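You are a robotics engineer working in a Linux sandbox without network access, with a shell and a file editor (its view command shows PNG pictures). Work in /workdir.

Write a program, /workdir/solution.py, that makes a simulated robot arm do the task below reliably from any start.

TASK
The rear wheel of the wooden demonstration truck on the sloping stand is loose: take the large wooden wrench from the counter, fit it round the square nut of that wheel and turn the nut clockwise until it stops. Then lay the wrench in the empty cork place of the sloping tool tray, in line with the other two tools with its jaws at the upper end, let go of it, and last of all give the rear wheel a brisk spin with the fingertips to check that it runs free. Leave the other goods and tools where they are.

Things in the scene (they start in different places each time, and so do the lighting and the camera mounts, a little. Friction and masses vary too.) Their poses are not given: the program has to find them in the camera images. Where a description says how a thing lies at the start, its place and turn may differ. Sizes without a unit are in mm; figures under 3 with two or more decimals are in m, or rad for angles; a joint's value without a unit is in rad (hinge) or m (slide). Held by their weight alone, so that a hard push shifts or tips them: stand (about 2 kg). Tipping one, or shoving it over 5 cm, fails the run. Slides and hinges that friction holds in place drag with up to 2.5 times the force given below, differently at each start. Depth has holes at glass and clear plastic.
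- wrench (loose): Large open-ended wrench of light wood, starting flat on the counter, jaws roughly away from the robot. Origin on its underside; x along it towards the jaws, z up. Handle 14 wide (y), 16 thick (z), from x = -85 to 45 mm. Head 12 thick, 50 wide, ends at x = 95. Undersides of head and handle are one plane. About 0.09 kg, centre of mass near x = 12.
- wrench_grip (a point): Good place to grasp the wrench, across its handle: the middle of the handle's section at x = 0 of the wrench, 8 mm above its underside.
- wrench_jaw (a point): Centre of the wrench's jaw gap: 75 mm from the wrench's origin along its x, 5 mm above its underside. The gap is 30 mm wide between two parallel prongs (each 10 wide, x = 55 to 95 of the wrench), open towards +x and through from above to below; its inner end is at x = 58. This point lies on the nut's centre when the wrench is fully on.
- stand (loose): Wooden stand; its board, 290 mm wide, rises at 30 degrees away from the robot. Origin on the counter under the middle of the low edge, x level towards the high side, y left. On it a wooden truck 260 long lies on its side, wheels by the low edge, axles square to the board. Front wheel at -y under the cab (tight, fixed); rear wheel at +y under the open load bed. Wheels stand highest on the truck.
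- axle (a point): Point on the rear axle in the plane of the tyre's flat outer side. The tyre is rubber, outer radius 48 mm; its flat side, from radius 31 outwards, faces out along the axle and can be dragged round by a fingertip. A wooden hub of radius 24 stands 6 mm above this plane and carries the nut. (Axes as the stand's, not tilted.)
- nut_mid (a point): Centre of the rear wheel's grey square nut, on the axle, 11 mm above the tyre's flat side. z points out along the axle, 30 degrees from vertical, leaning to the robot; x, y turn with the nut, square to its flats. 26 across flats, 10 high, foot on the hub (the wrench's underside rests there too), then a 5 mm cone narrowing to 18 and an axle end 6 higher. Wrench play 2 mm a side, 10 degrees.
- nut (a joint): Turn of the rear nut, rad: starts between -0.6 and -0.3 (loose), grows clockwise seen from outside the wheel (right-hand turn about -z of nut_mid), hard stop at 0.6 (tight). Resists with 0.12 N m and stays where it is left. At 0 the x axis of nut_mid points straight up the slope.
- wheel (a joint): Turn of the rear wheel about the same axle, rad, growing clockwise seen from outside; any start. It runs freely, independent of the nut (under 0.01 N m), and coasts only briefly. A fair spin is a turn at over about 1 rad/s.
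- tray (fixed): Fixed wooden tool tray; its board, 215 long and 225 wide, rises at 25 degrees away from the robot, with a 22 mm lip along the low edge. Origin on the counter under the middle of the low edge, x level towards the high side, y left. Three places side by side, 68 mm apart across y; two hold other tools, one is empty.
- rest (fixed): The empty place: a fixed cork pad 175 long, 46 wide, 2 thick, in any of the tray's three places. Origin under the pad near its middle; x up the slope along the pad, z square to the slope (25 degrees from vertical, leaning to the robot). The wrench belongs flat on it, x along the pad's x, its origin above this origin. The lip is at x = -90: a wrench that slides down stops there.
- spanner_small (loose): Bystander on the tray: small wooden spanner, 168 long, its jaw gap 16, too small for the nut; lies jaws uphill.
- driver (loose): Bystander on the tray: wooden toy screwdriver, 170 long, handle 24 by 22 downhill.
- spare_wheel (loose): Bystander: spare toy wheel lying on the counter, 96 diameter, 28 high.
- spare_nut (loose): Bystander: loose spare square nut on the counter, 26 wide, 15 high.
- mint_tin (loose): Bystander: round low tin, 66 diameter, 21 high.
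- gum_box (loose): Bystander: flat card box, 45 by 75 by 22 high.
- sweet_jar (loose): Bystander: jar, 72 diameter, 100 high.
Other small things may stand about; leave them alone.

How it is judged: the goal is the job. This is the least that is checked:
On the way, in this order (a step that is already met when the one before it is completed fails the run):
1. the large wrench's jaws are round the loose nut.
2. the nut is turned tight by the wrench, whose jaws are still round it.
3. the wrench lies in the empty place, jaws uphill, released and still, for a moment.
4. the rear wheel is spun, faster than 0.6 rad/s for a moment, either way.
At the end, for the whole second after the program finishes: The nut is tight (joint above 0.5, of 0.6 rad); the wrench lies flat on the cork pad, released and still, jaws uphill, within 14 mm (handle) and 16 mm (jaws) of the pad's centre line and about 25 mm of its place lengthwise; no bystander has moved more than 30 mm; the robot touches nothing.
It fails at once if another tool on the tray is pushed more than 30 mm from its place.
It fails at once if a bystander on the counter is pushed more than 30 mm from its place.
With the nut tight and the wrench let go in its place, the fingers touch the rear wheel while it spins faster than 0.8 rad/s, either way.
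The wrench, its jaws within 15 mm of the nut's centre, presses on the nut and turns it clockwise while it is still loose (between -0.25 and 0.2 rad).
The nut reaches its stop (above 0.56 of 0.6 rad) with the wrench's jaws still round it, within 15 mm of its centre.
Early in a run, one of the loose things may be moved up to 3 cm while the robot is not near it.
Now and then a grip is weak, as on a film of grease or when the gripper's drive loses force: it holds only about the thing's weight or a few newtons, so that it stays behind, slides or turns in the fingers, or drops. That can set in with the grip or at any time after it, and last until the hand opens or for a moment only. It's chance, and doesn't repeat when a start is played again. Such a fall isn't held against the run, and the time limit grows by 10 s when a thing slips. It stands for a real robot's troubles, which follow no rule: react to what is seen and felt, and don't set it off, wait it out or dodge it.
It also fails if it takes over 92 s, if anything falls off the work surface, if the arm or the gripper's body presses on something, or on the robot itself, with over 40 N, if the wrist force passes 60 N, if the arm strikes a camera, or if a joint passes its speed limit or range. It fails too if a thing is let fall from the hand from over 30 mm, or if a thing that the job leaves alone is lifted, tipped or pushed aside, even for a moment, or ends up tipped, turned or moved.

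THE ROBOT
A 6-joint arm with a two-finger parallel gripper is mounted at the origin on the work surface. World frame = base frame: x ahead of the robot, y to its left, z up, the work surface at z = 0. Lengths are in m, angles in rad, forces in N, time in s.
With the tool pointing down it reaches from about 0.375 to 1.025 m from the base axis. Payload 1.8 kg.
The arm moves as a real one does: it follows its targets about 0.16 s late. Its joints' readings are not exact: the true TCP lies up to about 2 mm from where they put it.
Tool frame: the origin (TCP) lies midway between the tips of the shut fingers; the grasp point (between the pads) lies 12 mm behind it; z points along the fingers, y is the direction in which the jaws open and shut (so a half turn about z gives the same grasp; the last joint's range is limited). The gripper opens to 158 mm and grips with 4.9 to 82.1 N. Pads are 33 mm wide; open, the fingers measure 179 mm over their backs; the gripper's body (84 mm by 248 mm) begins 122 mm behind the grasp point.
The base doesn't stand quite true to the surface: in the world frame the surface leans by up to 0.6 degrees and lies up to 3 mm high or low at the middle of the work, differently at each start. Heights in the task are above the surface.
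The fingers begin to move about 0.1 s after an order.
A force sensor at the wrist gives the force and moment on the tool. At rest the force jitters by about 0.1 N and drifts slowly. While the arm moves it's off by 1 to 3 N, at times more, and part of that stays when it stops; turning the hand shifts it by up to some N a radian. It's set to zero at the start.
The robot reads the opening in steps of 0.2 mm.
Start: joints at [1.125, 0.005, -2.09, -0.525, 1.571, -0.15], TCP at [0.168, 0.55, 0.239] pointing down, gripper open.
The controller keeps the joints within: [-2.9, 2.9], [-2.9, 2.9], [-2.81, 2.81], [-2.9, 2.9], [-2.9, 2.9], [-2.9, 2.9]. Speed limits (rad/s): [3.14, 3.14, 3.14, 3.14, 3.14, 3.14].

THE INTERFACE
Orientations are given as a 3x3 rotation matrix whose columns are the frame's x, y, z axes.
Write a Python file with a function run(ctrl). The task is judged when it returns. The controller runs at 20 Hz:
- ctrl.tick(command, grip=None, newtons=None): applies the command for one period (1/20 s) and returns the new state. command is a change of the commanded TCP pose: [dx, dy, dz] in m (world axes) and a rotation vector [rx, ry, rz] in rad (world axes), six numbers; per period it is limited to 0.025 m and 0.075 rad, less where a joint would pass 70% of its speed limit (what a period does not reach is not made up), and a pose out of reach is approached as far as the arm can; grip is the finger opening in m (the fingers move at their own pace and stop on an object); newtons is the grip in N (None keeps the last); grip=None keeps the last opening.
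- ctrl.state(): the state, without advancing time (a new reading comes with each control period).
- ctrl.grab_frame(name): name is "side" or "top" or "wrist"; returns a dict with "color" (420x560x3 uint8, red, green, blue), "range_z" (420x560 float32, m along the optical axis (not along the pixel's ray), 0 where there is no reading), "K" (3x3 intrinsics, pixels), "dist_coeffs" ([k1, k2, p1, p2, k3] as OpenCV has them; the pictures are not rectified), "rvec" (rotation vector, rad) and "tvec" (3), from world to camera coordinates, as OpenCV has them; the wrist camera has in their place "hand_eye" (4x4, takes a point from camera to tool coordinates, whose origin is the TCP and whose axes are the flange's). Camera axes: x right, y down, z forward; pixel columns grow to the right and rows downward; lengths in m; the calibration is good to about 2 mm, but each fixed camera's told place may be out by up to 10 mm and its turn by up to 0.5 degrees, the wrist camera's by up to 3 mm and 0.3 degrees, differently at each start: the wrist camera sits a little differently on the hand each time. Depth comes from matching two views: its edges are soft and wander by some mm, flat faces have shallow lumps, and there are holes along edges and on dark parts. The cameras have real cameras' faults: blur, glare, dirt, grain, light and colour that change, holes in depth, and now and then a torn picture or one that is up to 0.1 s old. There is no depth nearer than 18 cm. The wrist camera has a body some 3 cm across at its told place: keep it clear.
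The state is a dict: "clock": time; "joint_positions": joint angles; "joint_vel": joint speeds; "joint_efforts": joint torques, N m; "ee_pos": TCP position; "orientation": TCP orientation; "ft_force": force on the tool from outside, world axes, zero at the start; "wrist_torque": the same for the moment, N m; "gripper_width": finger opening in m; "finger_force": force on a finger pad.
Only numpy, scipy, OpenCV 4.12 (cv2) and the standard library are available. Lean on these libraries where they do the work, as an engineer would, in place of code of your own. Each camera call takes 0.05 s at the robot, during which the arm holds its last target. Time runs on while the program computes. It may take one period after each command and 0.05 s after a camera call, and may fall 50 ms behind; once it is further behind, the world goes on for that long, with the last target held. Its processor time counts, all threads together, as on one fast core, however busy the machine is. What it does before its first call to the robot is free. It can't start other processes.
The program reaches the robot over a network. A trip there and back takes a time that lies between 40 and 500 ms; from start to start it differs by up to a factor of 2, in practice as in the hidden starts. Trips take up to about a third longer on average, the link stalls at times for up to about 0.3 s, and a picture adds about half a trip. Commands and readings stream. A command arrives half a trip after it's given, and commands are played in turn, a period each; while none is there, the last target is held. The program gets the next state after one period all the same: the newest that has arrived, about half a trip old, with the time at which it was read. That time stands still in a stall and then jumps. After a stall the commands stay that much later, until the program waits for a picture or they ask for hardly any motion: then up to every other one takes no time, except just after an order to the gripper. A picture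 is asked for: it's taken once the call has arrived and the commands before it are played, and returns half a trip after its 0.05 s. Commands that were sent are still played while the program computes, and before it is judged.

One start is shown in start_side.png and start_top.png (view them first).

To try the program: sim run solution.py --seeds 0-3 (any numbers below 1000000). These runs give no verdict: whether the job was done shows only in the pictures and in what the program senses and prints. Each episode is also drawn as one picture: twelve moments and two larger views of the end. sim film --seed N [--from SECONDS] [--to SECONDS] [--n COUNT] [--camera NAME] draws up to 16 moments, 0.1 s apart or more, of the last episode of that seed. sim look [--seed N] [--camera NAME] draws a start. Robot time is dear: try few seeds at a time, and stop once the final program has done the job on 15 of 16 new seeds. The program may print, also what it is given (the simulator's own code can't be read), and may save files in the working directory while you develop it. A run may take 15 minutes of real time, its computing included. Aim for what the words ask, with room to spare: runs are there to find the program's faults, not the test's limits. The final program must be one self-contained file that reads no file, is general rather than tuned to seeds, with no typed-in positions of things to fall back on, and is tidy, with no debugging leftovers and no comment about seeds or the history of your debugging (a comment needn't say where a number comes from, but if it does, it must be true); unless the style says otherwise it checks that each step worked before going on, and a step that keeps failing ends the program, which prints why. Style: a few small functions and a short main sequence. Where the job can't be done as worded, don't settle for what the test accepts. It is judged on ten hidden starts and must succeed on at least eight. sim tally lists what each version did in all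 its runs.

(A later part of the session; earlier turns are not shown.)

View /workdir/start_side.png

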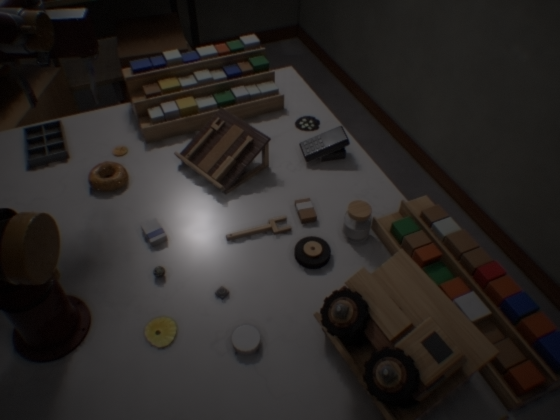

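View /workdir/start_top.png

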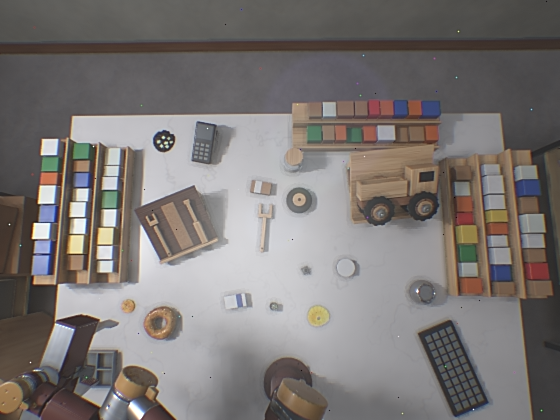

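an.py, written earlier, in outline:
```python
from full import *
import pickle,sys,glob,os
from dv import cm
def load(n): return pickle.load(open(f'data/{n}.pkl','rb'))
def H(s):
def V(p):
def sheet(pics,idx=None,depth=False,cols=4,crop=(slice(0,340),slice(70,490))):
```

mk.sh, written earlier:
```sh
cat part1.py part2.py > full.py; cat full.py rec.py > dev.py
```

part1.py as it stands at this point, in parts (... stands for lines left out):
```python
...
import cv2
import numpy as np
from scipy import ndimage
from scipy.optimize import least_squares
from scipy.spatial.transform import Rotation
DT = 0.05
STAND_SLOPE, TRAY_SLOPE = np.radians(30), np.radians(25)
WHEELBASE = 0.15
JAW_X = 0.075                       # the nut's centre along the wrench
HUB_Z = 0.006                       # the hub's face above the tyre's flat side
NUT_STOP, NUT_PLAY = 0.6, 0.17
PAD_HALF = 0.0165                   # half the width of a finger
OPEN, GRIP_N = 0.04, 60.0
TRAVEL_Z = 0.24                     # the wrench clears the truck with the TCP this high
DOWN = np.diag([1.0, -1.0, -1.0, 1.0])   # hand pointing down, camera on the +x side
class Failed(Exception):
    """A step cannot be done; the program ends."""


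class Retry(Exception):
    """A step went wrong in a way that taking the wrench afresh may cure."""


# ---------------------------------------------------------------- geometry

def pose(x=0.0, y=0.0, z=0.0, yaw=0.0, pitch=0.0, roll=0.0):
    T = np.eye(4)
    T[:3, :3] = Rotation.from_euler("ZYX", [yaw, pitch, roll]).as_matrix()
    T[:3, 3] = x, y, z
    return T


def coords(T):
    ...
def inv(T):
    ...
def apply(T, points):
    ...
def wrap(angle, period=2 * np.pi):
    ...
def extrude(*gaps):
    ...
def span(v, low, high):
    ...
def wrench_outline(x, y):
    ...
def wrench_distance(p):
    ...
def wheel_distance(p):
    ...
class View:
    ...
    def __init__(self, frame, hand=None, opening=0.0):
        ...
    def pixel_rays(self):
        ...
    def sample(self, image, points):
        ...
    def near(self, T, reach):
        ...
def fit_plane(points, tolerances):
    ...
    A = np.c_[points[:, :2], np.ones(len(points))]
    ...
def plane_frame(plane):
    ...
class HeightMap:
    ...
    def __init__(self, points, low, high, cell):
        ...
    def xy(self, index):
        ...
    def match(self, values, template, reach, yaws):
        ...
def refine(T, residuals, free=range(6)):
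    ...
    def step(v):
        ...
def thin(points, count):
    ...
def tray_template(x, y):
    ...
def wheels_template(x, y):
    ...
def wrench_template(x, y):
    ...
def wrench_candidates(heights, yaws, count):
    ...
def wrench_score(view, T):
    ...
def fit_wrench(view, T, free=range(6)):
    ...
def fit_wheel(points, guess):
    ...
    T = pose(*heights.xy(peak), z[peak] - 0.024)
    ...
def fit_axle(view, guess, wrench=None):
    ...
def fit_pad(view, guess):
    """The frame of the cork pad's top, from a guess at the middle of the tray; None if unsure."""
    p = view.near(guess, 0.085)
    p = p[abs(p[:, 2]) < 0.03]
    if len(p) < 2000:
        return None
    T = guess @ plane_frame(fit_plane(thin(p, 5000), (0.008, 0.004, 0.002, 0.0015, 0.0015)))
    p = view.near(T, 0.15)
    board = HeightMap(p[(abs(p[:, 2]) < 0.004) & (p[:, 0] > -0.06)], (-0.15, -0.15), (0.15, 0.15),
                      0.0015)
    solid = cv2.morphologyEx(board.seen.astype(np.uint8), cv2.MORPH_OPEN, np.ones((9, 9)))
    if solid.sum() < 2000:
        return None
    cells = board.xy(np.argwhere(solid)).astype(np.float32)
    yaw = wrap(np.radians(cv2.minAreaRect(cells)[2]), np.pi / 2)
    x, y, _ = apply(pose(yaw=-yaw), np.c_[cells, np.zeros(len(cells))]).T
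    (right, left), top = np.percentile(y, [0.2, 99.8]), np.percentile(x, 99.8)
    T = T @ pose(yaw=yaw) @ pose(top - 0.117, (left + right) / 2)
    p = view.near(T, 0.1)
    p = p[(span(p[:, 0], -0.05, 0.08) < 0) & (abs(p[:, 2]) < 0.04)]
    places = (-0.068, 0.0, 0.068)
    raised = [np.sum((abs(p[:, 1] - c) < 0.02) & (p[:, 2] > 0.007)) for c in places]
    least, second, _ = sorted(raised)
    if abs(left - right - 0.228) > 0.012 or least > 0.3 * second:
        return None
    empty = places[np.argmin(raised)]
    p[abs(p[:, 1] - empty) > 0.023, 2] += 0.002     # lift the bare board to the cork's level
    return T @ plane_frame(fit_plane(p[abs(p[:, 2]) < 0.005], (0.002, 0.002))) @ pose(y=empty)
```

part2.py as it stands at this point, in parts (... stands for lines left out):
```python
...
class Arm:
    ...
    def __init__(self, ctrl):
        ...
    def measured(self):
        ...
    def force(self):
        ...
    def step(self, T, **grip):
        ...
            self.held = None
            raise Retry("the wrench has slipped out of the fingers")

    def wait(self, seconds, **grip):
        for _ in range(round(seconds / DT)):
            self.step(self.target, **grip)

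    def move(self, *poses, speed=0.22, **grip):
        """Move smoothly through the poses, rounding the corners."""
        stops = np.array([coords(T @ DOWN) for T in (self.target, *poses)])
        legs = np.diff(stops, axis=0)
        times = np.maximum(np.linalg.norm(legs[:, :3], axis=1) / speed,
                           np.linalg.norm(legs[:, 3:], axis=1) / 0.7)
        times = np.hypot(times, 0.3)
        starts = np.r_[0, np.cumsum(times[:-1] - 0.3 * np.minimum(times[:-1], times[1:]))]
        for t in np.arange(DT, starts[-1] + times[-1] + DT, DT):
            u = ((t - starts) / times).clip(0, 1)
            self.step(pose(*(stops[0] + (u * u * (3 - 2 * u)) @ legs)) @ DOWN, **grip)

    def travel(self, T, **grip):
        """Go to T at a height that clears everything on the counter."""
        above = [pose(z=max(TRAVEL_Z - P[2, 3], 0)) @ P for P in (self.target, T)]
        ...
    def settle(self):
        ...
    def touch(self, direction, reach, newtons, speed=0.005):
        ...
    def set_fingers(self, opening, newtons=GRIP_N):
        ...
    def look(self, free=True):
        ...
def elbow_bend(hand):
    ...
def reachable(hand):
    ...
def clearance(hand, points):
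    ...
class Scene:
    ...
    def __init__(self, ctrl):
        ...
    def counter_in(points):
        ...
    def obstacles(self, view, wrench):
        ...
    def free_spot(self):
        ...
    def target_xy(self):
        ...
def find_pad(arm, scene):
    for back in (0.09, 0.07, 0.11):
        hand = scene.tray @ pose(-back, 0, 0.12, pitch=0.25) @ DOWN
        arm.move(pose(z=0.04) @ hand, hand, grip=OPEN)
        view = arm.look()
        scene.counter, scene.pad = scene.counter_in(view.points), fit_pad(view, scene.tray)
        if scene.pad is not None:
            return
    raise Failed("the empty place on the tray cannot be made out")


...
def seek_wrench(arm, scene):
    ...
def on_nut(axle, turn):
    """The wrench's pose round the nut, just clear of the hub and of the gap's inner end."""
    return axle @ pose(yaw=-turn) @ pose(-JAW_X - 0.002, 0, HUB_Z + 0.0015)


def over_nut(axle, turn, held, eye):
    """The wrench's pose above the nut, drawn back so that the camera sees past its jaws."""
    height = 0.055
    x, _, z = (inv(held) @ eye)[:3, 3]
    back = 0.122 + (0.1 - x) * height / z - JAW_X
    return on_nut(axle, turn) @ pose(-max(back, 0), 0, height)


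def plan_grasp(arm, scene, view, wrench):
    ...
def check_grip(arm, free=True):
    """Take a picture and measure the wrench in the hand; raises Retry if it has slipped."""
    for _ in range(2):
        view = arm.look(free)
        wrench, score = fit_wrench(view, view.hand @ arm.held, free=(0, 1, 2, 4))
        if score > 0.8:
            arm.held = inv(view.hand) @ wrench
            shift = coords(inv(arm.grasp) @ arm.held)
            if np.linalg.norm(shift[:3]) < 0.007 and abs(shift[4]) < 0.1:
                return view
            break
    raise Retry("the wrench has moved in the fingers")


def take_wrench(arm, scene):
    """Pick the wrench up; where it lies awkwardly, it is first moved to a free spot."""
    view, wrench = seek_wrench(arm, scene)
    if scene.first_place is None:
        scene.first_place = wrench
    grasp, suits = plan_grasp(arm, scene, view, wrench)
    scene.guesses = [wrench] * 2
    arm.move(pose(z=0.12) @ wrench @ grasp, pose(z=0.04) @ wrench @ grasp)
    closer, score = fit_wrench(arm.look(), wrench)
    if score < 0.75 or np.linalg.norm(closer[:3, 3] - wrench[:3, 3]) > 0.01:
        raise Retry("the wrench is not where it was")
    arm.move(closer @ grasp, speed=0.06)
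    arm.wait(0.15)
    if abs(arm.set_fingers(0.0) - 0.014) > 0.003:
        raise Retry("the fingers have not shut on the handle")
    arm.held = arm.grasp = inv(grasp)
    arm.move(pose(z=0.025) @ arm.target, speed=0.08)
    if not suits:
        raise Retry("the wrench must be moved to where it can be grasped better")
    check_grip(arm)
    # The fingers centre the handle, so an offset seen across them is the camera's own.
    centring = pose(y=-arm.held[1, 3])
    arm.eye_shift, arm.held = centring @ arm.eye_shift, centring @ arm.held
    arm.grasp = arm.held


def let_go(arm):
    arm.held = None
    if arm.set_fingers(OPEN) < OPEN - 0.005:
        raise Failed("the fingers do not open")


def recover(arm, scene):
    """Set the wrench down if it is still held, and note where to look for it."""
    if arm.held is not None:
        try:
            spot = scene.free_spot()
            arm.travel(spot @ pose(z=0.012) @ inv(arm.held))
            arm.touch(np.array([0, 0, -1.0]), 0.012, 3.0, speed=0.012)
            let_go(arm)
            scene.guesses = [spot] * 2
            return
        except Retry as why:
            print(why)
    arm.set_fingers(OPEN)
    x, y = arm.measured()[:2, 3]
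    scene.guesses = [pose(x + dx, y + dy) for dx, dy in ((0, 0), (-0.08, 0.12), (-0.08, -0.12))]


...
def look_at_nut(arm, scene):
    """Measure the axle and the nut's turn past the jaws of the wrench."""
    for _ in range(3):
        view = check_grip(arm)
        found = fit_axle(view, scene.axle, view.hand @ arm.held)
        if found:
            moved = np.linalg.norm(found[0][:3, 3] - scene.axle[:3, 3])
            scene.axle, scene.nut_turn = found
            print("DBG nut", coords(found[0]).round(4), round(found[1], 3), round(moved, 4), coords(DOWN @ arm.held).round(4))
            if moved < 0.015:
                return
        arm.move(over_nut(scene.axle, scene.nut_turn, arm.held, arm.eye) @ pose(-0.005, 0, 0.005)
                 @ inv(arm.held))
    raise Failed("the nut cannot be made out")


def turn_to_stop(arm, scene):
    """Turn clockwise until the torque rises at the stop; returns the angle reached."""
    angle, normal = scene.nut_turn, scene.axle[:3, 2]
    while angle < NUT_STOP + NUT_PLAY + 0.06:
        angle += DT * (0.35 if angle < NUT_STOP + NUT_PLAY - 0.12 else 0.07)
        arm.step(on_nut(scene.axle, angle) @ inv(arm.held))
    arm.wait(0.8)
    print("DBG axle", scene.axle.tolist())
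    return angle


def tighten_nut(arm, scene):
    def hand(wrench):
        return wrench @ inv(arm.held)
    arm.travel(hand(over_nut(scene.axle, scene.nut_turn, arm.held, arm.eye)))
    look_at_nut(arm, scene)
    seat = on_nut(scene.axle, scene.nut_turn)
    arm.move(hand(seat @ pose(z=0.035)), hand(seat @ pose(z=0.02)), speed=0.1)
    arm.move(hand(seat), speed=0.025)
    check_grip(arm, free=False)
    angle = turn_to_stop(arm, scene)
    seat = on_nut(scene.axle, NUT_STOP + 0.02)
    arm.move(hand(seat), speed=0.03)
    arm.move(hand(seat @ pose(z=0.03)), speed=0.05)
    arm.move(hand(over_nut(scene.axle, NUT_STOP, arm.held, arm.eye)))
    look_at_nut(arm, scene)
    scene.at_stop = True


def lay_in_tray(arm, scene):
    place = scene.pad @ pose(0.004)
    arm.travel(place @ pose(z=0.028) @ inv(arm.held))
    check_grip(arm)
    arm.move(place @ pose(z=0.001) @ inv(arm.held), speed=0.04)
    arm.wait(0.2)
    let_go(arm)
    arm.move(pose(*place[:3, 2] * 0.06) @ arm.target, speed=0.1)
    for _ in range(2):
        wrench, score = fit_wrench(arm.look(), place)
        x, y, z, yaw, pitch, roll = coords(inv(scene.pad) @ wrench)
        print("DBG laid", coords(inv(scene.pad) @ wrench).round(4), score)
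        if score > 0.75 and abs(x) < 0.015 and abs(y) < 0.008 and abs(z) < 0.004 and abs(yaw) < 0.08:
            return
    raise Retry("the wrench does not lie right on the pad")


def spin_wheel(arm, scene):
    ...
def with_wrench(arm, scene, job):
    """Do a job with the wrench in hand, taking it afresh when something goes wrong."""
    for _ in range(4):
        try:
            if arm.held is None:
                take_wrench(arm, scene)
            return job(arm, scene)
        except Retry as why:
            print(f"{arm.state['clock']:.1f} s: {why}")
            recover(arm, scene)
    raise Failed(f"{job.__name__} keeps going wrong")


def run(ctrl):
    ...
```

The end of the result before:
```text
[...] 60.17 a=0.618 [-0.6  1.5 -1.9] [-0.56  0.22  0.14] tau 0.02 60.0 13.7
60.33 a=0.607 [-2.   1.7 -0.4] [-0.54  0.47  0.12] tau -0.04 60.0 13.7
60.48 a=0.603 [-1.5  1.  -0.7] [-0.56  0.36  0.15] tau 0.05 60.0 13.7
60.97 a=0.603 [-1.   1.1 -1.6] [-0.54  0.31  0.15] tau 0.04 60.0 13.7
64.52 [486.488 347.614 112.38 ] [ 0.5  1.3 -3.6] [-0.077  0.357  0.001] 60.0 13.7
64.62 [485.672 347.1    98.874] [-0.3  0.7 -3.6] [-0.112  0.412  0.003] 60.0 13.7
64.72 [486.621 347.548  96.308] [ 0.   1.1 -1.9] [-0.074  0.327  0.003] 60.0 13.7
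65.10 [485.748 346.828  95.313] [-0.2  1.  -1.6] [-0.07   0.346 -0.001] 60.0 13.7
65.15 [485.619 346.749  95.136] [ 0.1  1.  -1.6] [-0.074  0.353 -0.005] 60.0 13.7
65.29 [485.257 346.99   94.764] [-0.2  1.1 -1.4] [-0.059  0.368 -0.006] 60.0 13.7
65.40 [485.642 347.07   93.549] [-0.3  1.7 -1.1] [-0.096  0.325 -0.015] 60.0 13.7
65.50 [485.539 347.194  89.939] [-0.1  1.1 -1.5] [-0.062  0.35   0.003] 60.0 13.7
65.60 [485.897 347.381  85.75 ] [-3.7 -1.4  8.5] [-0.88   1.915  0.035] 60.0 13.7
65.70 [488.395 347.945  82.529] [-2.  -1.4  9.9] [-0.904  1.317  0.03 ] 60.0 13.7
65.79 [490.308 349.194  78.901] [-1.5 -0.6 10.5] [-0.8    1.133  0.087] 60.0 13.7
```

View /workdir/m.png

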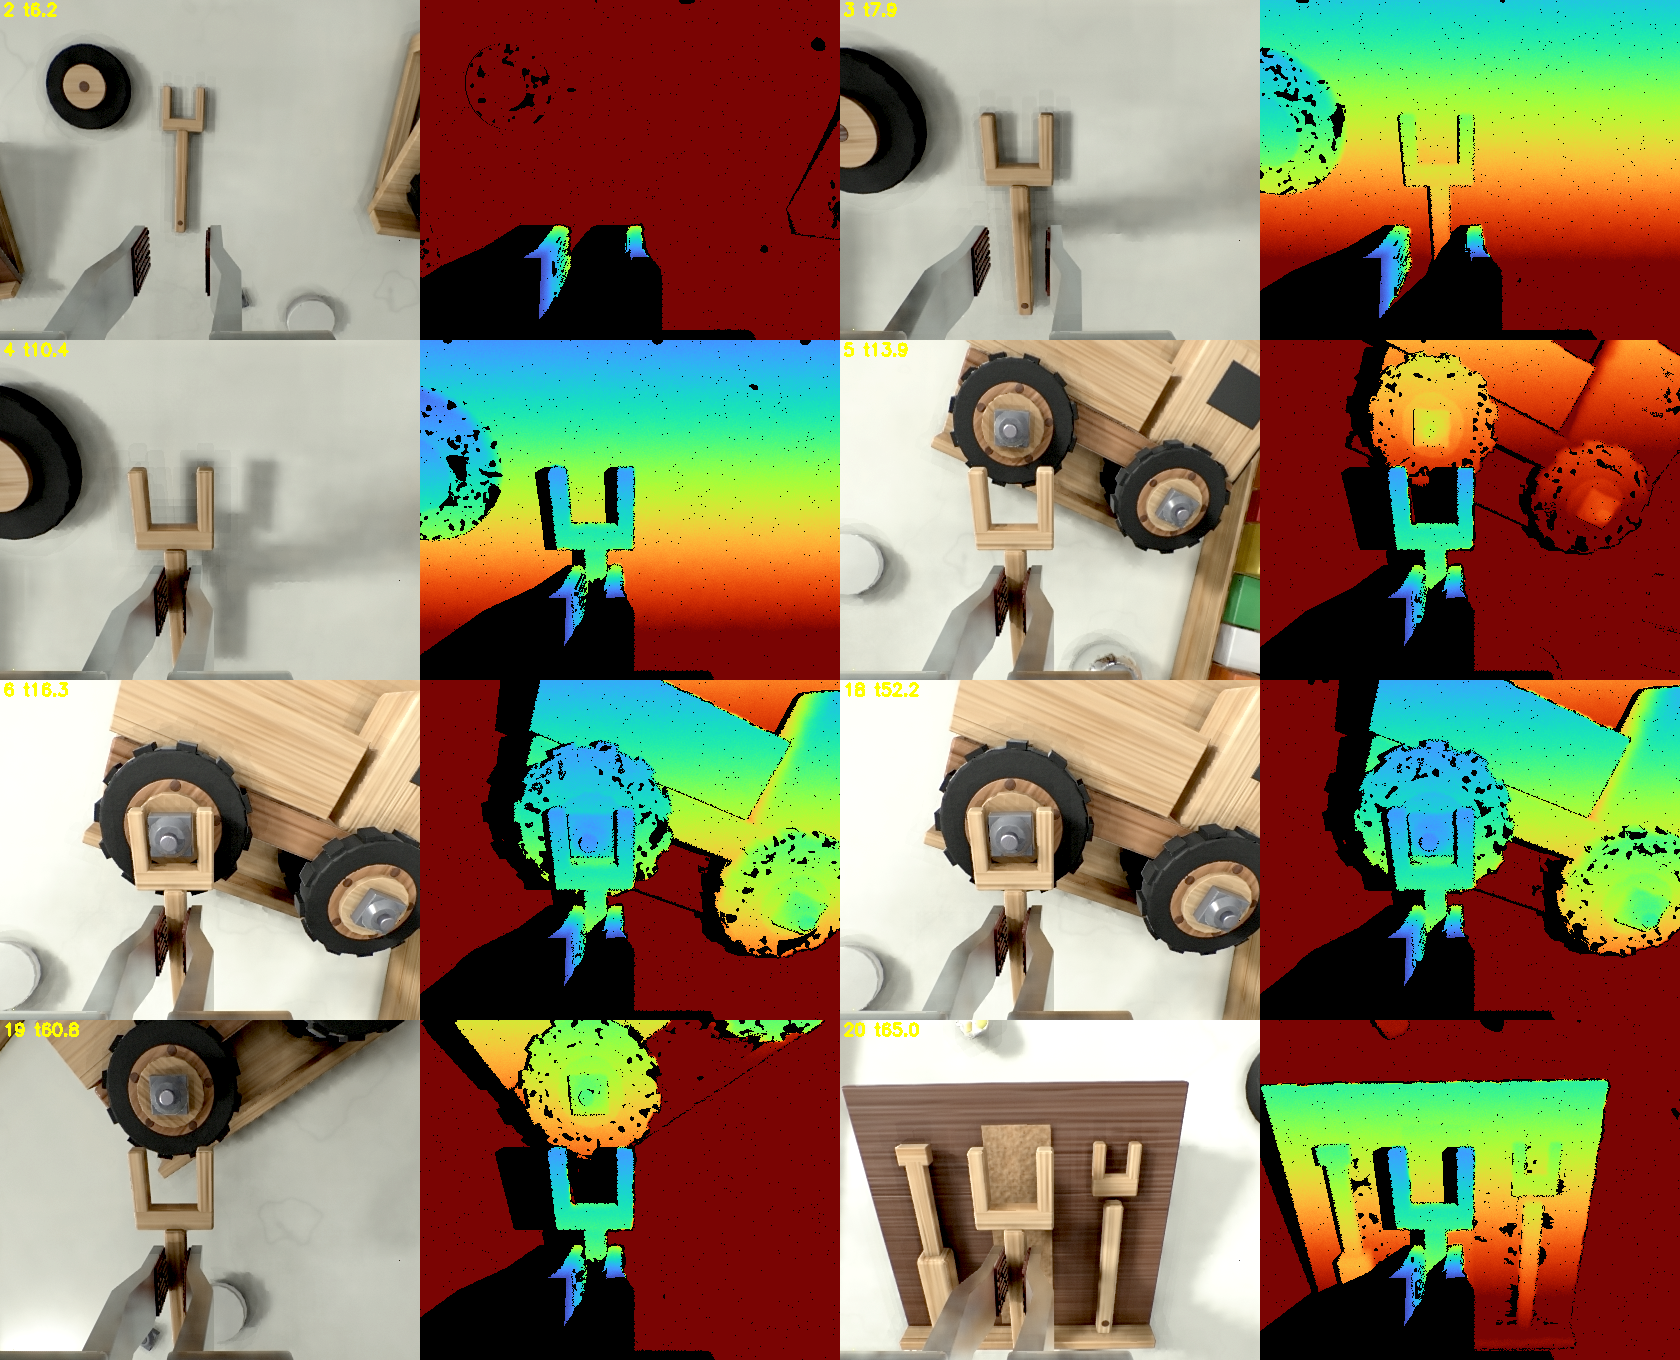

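```bash
cd /workdir; python3 -c "
from an import *
pics,log,out=load('r17384557')
A=np.array(eval([o for _,o in out if 'axle' in o][0][9:]))
G=DOWN@pose(-.008,0,-.01,0,-.255)
for i in [4,5,6,11,12,17,18,19,20]:
    v=V(pics[i]);T,s=fit_wrench(v,v.hand@G,(0,1,2,4));print(i,coords(DOWN@inv(v.hand)@T)*1e3,s)
    if 4<i<20:
        r=fit_axle(v,A,T if i in(5,11,17,19) else None)
        if r:print('   ',coords(inv(A)@r[0])*1e3,r[1],'nut in wrench',apply(inv(T),r[0][:3,3])*1e3)
        F,s=fit_wheel(v.points,A@pose(y=-.15));print('   front',apply(inv(A),F[:3,3])*1e3,s)
v=V(pics[1]);print(coords(fit_pad(v,pose(.52,.355,.068,.14,-TRAY_SLOPE))))
v=V(pics[20]);print(coords(v.hand@G))
sheet(pics,[1,17,19,20],True,crop=(slice(0,420),slice(0,560)),cols=2)
im=cv2.imread('m.png');cv2.imwrite('m.png',np.hstack([im[:840],im[840:]])[::1,:,:])
# commanded vs measured
p=np.cumsum([l[0][:3] for l in log],0)
for i,l in enumerate(log):
    if 50.9<l[2]['clock']<52.1 :print(l[2]['clock'],(A[:3,:3].T@(p[i]))*1e3,(A[:3,:3].T@l[2]['ee_pos'])*1e3,(A[:3,:3].T@l[2]['ft_force']))
dump(log,65.5,67,1)
"
```

View /workdir/m.png

```text
4 [  -8.418    0.739  -10.158    0.    -254.039    0.   ] 0.9693877551020408
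5 [  -8.395    0.975  -10.131   -0.    -254.341   -0.   ] 0.9259259259259259
    [-0.74   0.379  0.523 -2.124  1.554 -0.866] -0.38816271980442163 nut in wrench [107.406   5.745 -75.654]
   front [  -1.12  -151.118    0.629] 0.9491706795077581
6 [  -8.37     0.688  -10.028   -0.    -257.826    0.   ] 0.7674418604651163
   front [   0.396 -150.489    2.391] 0.9665369649805448
11 [  -8.294    1.     -10.205    0.    -259.15    -0.   ] 0.92
    [-0.211  1.145  0.482 -0.934 -0.229  0.317] -0.3995415916569238 nut in wrench [109.996   2.955 -64.745]
   front [  -0.422 -149.947    0.512] 0.9537517697026899
12 [  -7.997    1.209  -10.215    0.    -265.587   -0.   ] 0.782051282051282
   front [   0.631 -150.492    2.267] 0.966155057064148
17 [  -8.373    1.199   -9.905   -0.    -251.857    0.   ] 0.9230769230769231
    [-0.285  0.749  0.019 -0.721  0.601  0.366] -0.3519190039694321 nut in wrench [107.812   1.557 -66.185]
   front [  -0.383 -150.376   -0.031] 0.9551591128254581
18 [  -8.295    0.828  -10.172    0.    -262.924    0.   ] 0.7439024390243902
   front [   1.811 -150.574    1.594] 0.9654245101805609
19 [  -8.318    1.057  -10.08    -0.    -255.358   -0.   ] 0.9574468085106383
    [ 6.656  0.809 -1.76  -7.229 -3.661 -5.318] 0.5679387985782112 nut in wrench [119.205   4.814 -60.174]
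   front [ -21.104 -126.726  -20.276] 0.5309278350515464
20 [  -8.348    0.904   -9.958    0.    -252.719    0.   ] 0.9629629629629629
[ 0.485  0.347  0.055  0.14  -0.429  0.006]
[ 0.48   0.346  0.084  0.14  -0.43   0.006]
50.95 [ 297.664 -811.686 -280.205] [ 497.578 -244.259 -114.475] [-1.081  1.115 -1.837]
50.9917 [ 297.664 -811.686 -281.858] [ 497.959 -244.37  -114.834] [-0.846  1.25  -1.569]
51.05 [ 297.664 -811.686 -283.586] [ 498.291 -244.53  -115.53 ] [-0.705  1.012 -1.301]
51.1 [ 297.664 -811.686 -285.339] [ 498.38  -244.578 -116.442] [-0.923  0.931 -1.27 ]
51.15 [ 297.664 -811.686 -287.071] [ 498.373 -244.577 -117.624] [-0.937  1.108 -1.422]
51.1917 [ 297.664 -811.686 -288.733] [ 498.337 -244.574 -118.772] [-0.946  1.39  -1.577]
51.25 [ 297.664 -811.686 -290.276] [ 498.259 -244.567 -120.582] [-1.01   1.487 -1.592]
51.3 [ 297.664 -811.686 -291.653] [ 498.187 -244.559 -122.261] [-1.254  1.546 -1.496]
51.35 [ 297.664 -811.686 -292.816] [ 498.132 -244.586 -123.981] [-1.092  1.199 -1.338]
51.3917 [ 297.664 -811.686 -293.717] [ 498.102 -244.601 -125.419] [-0.757  1.406 -1.245]
51.45 [ 297.664 -811.686 -294.307] [ 498.055 -244.611 -127.402] [-0.984  1.061 -1.859]
51.4917 [ 297.664 -811.686 -294.538] [ 498.028 -244.619 -128.739] [-0.87   0.913 -1.321]
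51.55 [ 297.664 -811.686 -294.539] [ 498.004 -244.63  -130.455] [-0.859  0.961 -1.548]
51.5917 [ 297.664 -811.686 -294.539] [ 498.166 -244.805 -131.341] [-2.103  1.972  4.304]
51.6417 [ 297.664 -811.686 -294.539] [ 499.258 -245.71  -131.566] [-2.007  1.776  7.937]
51.7 [ 297.664 -811.686 -294.539] [ 500.387 -246.213 -132.018] [-1.459  1.63   8.741]
51.75 [ 297.664 -811.686 -294.539] [ 500.94  -246.169 -132.402] [-0.692  1.965  8.946]
51.7833 [ 297.664 -811.686 -294.539] [ 501.109 -246.206 -132.529] [-0.712  1.977  9.534]
51.8417 [ 297.664 -811.686 -294.539] [ 501.274 -246.217 -132.662] [-0.698  2.08   9.84 ]
51.9 [ 297.664 -811.686 -294.539] [ 501.375 -246.226 -132.718] [-0.692  2.159  9.854]
51.95 [ 297.664 -811.686 -294.539] [ 501.402 -246.233 -132.735] [-0.682  2.363  9.926]
65.54 [485.571 347.081  87.917] [ 0.3  0.7 -2. ] [-0.048  0.323 -0.007] 60.0 13.7
65.60 [485.897 347.381  85.75 ] [-3.7 -1.4  8.5] [-0.88   1.915  0.035] 60.0 13.7
65.65 [486.944 347.747  84.493] [-3.4 -2.   9.8] [-1.007  1.596  0.051] 60.0 13.7
65.70 [488.395 347.945  82.529] [-2.  -1.4  9.9] [-0.904  1.317  0.03 ] 60.0 13.7
65.75 [489.665 348.313  80.607] [-1.9 -1.9 10.6] [-1.026  1.169  0.067] 60.0 13.7
65.79 [490.308 349.194  78.901] [-1.5 -0.6 10.5] [-0.8    1.133  0.087] 60.0 13.7
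65.85 [491.422 349.728  77.187] [-17.5  -8.3  32.9] [-2.611  4.409 -0.228] 60.1 13.7
```

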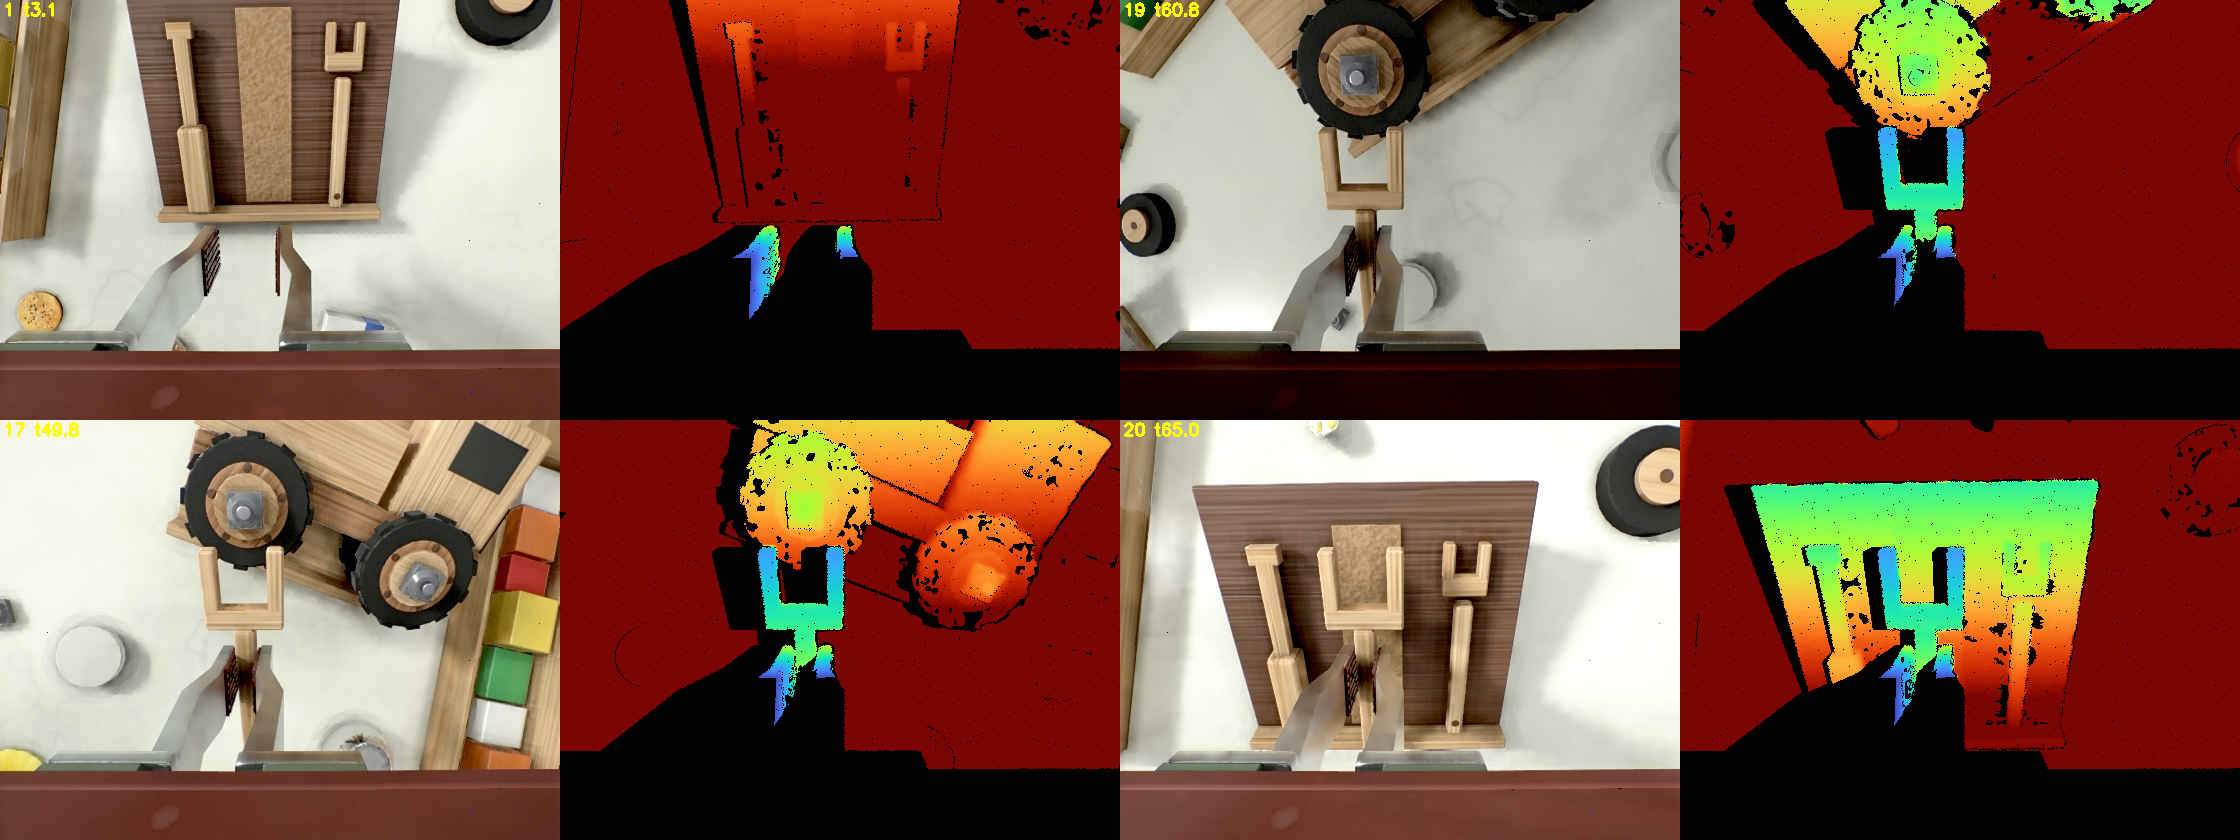

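```bash
cd /workdir; python3 -c "
from an import *
pics,log,out=load('r17384557')
A=np.array(eval([o for _,o in out if 'axle' in o][0][9:]))
G=DOWN@pose(-.008,0,-.01,0,-.255)
for i in [5,6,7,11,12,17,18,19]:
    v=V(pics[i]);T,s=fit_wrench(v,v.hand@G,(0,1,2,4))
    p=v.near(A,.06);r=np.hypot(p[:,0],p[:,1]);q=p[(r>.033)&(r<.044)&(abs(p[:,2])<.006)]
    top=p[(r<.012)&(p[:,2]>.024)&(p[:,2]<.035)]
    print(i,'tyre',fit_plane(q,(.002,.002))*1e3,'axle end',np.median(top,0)*1e3,'jaw',apply(inv(A)@T,np.array([.075,0,0]))*1e3, coords(inv(A)@T)[3:])
    w=v.near(T,.1);m=(wrench_outline(w[:,0],w[:,1])<-.002)&(w[:,2]>.005)
    print('   ',[round(np.median(w[m&(abs(w[:,0]-x)<.003),2])*1e3,1) for x in(.035,.05,.06,.07,.08,.09)])
for i in [1,2,3,4,5,17,19,20]:
    v=V(pics[i]);P=v.points[abs(v.points[:,2])<.02];c=fit_plane(P[::9],(.008,.004,.002,.002));print(i,c*1e3,c@[.59,0,1]*1e3,c@[*P[:,:2].mean(0),1]*1e3,P[:,:2].mean(0),v.camera[2,3])
"
```

```bash
cd /workdir; sim film --seed 4 --from 49 --to 61 --n 4 --camera side
```

```text
5 tyre [0.006 2.313 0.485] axle end [-0.764  0.495 26.911] jaw [-28.528 -18.196  75.952] [ 0.444 -0.009 -0.012]
    [np.float64(15.7), np.float64(12.0), np.float64(12.0), np.float64(11.9), np.float64(12.0), np.float64(12.0)]
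6 tyre [ 1.843 -1.223  2.123] axle end [ 1.904  0.326 28.233] jaw [-2.965 -1.53   8.028] [ 0.379 -0.004 -0.002]
    [np.float64(15.3), np.float64(12.1), np.float64(12.0), np.float64(12.0), np.float64(12.1), np.float64(11.9)]
7 tyre [0.652 0.17  2.178] axle end [ 1.805  0.542 28.237] jaw [-2.86  -1.54   7.985] [ 0.379 -0.005 -0.002]
    [np.float64(15.8), np.float64(12.1), np.float64(12.0), np.float64(12.1), np.float64(12.1), np.float64(12.1)]
11 tyre [-0.713  0.322  0.48 ] axle end [ 0.114  1.302 26.831] jaw [-31.933 -14.377  65.12 ] [ 0.381 -0.003 -0.005]
    [np.float64(15.7), np.float64(12.1), np.float64(11.9), np.float64(11.8), np.float64(12.0), np.float64(11.9)]
12 tyre [ 0.128 -0.992  2.036] axle end [ 1.437  0.224 28.336] jaw [-1.799  0.698  8.008] [ 0.378 -0.009 -0.001]
    [np.float64(15.8), np.float64(12.1), np.float64(11.9), np.float64(11.9), np.float64(12.0), np.float64(11.9)]
17 tyre [-0.054 -0.249 -0.038] axle end [-0.402  0.737 26.477] jaw [-30.129 -12.621  66.277] [ 0.381  0.002 -0.004]
    [np.float64(15.7), np.float64(12.1), np.float64(12.0), np.float64(12.0), np.float64(12.1), np.float64(12.1)]
18 tyre [ 2.625 -1.899  1.138] axle end [ 3.25   0.597 27.66 ] jaw [-1.875 -1.008  7.09 ] [ 0.362 -0.012 -0.002]
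    [np.float64(15.4), np.float64(12.1), np.float64(12.0), np.float64(12.1), np.float64(12.0), np.float64(12.0)]
19 tyre [11.069 -2.291 -1.731] axle end [ 6.661  1.424 25.208] jaw [-32.246  21.427  58.736] [-0.604  0.008  0.005]
    [np.float64(15.4), np.float64(12.1), np.float64(12.1), np.float64(11.7), np.float64(12.0), np.float64(12.0)]
1 [-8.847 -0.574  1.702] -3.5179932432264023 -2.4819037805083948 [0.456 0.257] 0.38599349596457644
2 [-7.399  0.658  1.408] -2.9572675817915033 -3.0915334666789156 [ 0.606 -0.028] 0.43742340105792077
3 [-7.647  0.12   3.204] -1.3075816726202758 -1.68074988458229 [ 0.638 -0.04 ] 0.23994371215239205
4 [-6.909  0.159  3.303] -0.7736368797741999 -1.101153152695911 [ 0.636 -0.042] 0.22777742029100223
5 [-7.286  2.866  1.752] -2.5470199342687896 -2.2012178239396767 [ 0.447 -0.243] 0.41875258556123607
17 [-6.367  2.409  0.797] -2.958794168639772 -2.640525634533667 [ 0.449 -0.24 ] 0.41019426266945036
19 [-5.849  1.5    2.077] -1.3743573210009994 -1.053583458884077 [ 0.473 -0.243] 0.38697006469079787
20 [-8.629 -0.462  2.191] -2.9002975783537255 -2.817504672268725 [0.564 0.298] 0.33413905346016054
```

```text
picture: /workdir/pics/part_0_4.png
```

```bash
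cd /workdir; python3 -c "
from an import *
pics,log,out=load('r17384557')
# position of the tin in pictures before / after the turn: tells hand-eye error from a shifted stand
for i in [5,11,17,19]:
    v=V(pics[i]);P=v.points;P=P[(P[:,2]>.014)&(P[:,2]<.026)&(np.hypot(P[:,0]-.38,P[:,1]+.18)<.07)]
    if len(P):
        h=HeightMap(P,(.28,-.28),(.48,-.08),.001);m=cv2.morphologyEx(h.seen.astype(np.uint8),cv2.MORPH_OPEN,np.ones((9,9)));c=h.xy(np.argwhere(m)).astype(np.float32);print(i,len(c),cv2.minEnclosingCircle(c*1000))
"
```

View /workdir/pics/part_0_4.png

```text
5 3652 ((376.185791015625, -162.84153747558594), 35.2774543762207)
11 3683 ((376.3172912597656, -161.87252807617188), 35.12646484375)
17 3687 ((376.7052307128906, -163.0014190673828), 35.215919494628906)
19 2097 ((376.0, -164.5), 35.302364349365234)
```

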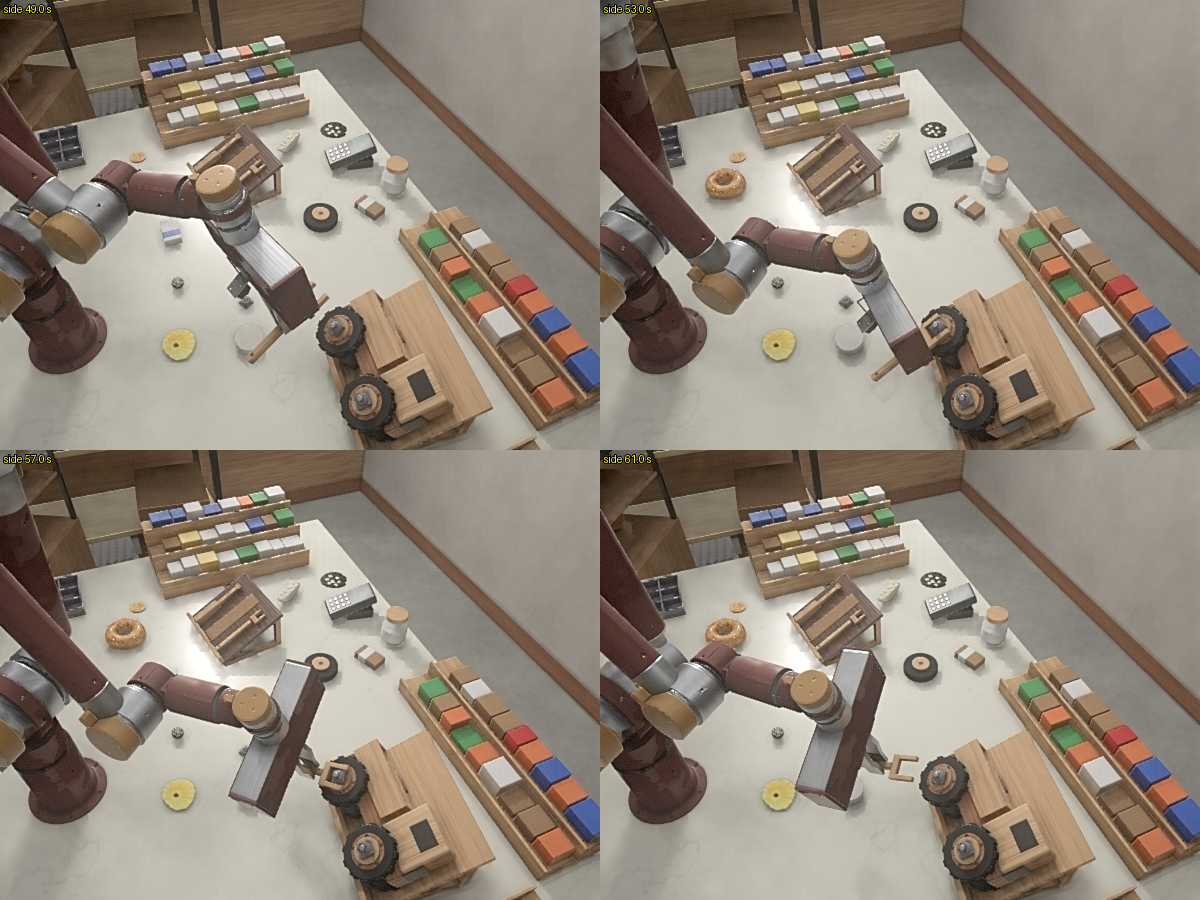

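```bash
cd /workdir; python3 - <<'E'
s=open('part1.py').read()
a=s.index('    (right, left), top =');b=s.index('    p[abs(p[:, 1] - empty) > 0.023')
s=s[:a]+'''    right, left = np.percentile(y, [0.2, 99.8])
    T = T @ pose(yaw=yaw) @ pose(y=(left + right) / 2)
    around = view.near(T, 0.14)
    p = around[(abs(around[:, 0]) < 0.06) & (abs(around[:, 1]) < 0.1) & (abs(around[:, 2]) < 0.04)]
    places = (-0.068, 0.0, 0.068)
    raised = [np.sum((abs(p[:, 1] - c) < 0.02) & (p[:, 2] > 0.007)) for c in places]
    least, second, _ = sorted(raised)
    empty = places[np.argmin(raised)]
    x, y, z = around.T
    lip = x[(x < -0.06) & (abs(y - empty) < 0.03) & (abs(z - 0.021) < 0.004)]
    if abs(left - right - 0.228) > 0.012 or least > 0.3 * second or len(lip) < 60:
        return None
    p[abs(p[:, 1] - empty) > 0.023, 2] += 0.002     # lift the bare board to the cork's level
    cork = plane_frame(fit_plane(p[abs(p[:, 2]) < 0.005], (0.002, 0.002)))
    return T @ cork @ pose(np.median(lip) + 0.095, empty)


'''
s=s.replace("    x, y, _ = apply(pose(yaw=-yaw), np.c_[cells, np.zeros(len(cells))]).T\n","    y = cells @ [-np.sin(yaw), np.cos(yaw)]\n")
s=s.replace('''

# ---------------------------------------------------------------- geometry''','''

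class Again(Retry):
    """A step fell short, but can be repeated with the same grip."""


# ---------------------------------------------------------------- geometry''')
open('part1.py','w').write(s)
s=open('part2.py').read()
def rep(a,b):
    global s
    assert a in s,a
    s=s.replace(a,b)
rep('''    def move(self, *poses, speed=0.22, **grip):
        """Move smoothly through the poses, rounding the corners."""
''','''    def move(self, *poses, speed=0.22, limit=np.inf, **grip):
        """Move smoothly through the poses, rounding the corners; back out on a force over `limit`."""
        start, force = self.target, self.force()
''')
rep('''@ legs)) @ DOWN, **grip)
''','''@ legs)) @ DOWN, **grip)
            if np.linalg.norm(self.force() - force) > limit:
                self.move(start)
                raise Again("something is in the way")
''')
rep('''(0.09, 0.07, 0.11):
        hand = scene.tray @ pose(-back, 0, 0.12, pitch=0.25) @ DOWN''','''(0.085, 0.1, 0.07):
        hand = scene.tray @ pose(-back, 0, 0.12, pitch=0.15) @ DOWN''')
rep("HUB_Z + 0.0015)","HUB_Z + 0.0035)")
rep("pose(-JAW_X - 0.002","pose(-JAW_X - 0.001")
rep("height = 0.055","height = 0.05")
rep("back = 0.122 +","back = 0.116 +")
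rep("if score > 0.8:\n            arm.held","if score > 0.6:\n            arm.held")
rep('''    arm.move(hand(seat), speed=0.025)
    check_grip(arm, free=False)
''','''    arm.move(hand(seat), speed=0.025, limit=8)
    check_seat(arm, scene)
''')
rep('''def turn_to_stop''','''def check_seat(arm, scene):
    """See that the jaws are round the nut, and measure its place afresh from close by."""
    view = check_grip(arm, free=False)
    wrench, nut = view.hand @ arm.held, scene.axle @ pose(yaw=-scene.nut_turn)
    for gate in (0.005, 0.003):
        p = view.near(nut, 0.044)
        r = np.hypot(p[:, 0], p[:, 1])
        p = p[((r < 0.013) | (abs(r - 0.038) < 0.006)) & (abs(wheel_distance(p)) < gate)]
        p = thin(p[wrench_distance(apply(inv(wrench) @ nut, p)) > 0.003], 2000)
        if len(p) < 200:
            raise Again("the nut is not seen between the jaws")
        nut = refine(nut, lambda M: wheel_distance(apply(M, p)), free=(0, 1, 2))
    x, y, z = apply(inv(wrench), nut[:3, 3])
    print("DBG seat", (np.array([x, y, z]) * 1e3).round(1), (apply(inv(scene.axle), nut[:3, 3]) * 1e3).round(1), arm.force().round(1))
    if abs(x - JAW_X) > 0.006 or abs(y) > 0.0035 or -z > HUB_Z + 0.008:
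        arm.move(pose(*scene.axle[:3, 2] * 0.03) @ arm.target, speed=0.05)
        raise Again("the jaws are not round the nut")
    scene.axle[:3, 3] = nut[:3, 3]
    arm.move(on_nut(scene.axle, scene.nut_turn) @ inv(arm.held))


def turn_to_stop''')
rep("NUT_PLAY + 0.06:","NUT_PLAY + 0.12:")
rep('''    check_grip(arm)
    arm.move(place @ pose(z=0.001) @ inv(arm.held), speed=0.04)
''','''    p = check_grip(arm).near(place, 0.08)
    cork = p[(abs(p[:, 1]) < 0.018) & (abs(p[:, 2]) < 0.006), 2]
    if len(cork) > 200:
        place = place @ pose(z=np.median(cork))
    print("DBG cork", len(cork), np.median(cork))
    arm.move(place @ pose(z=0.0015) @ inv(arm.held), speed=0.025, limit=8)
''')
rep("pose(z=0.028)","pose(z=0.032)")
rep("arm.move(closer @ grasp, speed=0.06)","arm.move(closer @ grasp, speed=0.05, limit=10)")
rep('''            recover(arm, scene)
    raise''','''            if not isinstance(why, Again):
                recover(arm, scene)
    raise''')
open('part2.py','w').write(s)
E
sh mk.sh; sim run dev.py --seeds 4
```

```text
seed 4: ran (43.28 s, 1.06 s of it while the program computed)
  peaks (forces smoothed over 0.04 s; joint_speed as a share of its limit): {'wrist_N': 10.32, 'joint_speed': 0.31}
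  printed:
    [14.0] DBG nut [ 0.5294 -0.2914  0.1493 -0.1295 -0.5137  0.0014] -0.398 0.013 [-0.0087  0.0002 -0.0102 -0.     -0.2566  0.    ]
    [16.4] DBG seat [77.3 -2.9 -5.9] [ 0.9 -1.3  1.9] [-1.1  0.5 -0.7]
    [24.0] DBG axle [[0.8636434240173639, 0.12845971457712946, -0.4874609090812575, 0.52910717794249], [-0.11248643451538727, 0.9917139485684293, 0.0620503526567755, -0.29267824549508004], [0.4913927535094296, 0.0012433605981974894, 0.870937205459064, 0.1514096716302927], [0.0, 0.0, 0.0, 1.0]]
    [26.4] DBG nut [ 0.5249 -0.2939  0.1503 -0.11   -0.5169 -0.    ] 0.63 0.0045 [-0.0087  0.0002 -0.0102 -0.     -0.2566  0.    ]
    [30.5] DBG cork 1450 0.0011781801459791186
    [33.8] DBG laid [-0.008  -0.001   0.0009  0.0054 -0.0032  0.0045] 1.0
    [38.0] DBG wheel [ 0.5239 -0.2944  0.1499 -0.1151 -0.5177 -0.001 ]
    [40.4] DBG touch True 40.375
    [41.9] done
    r17557701 maxq [1.12 0.53 2.55 1.38 1.95 1.16]
seed 4 drawn, picture: /workdir/pics/film_16_4.png
1 run
```

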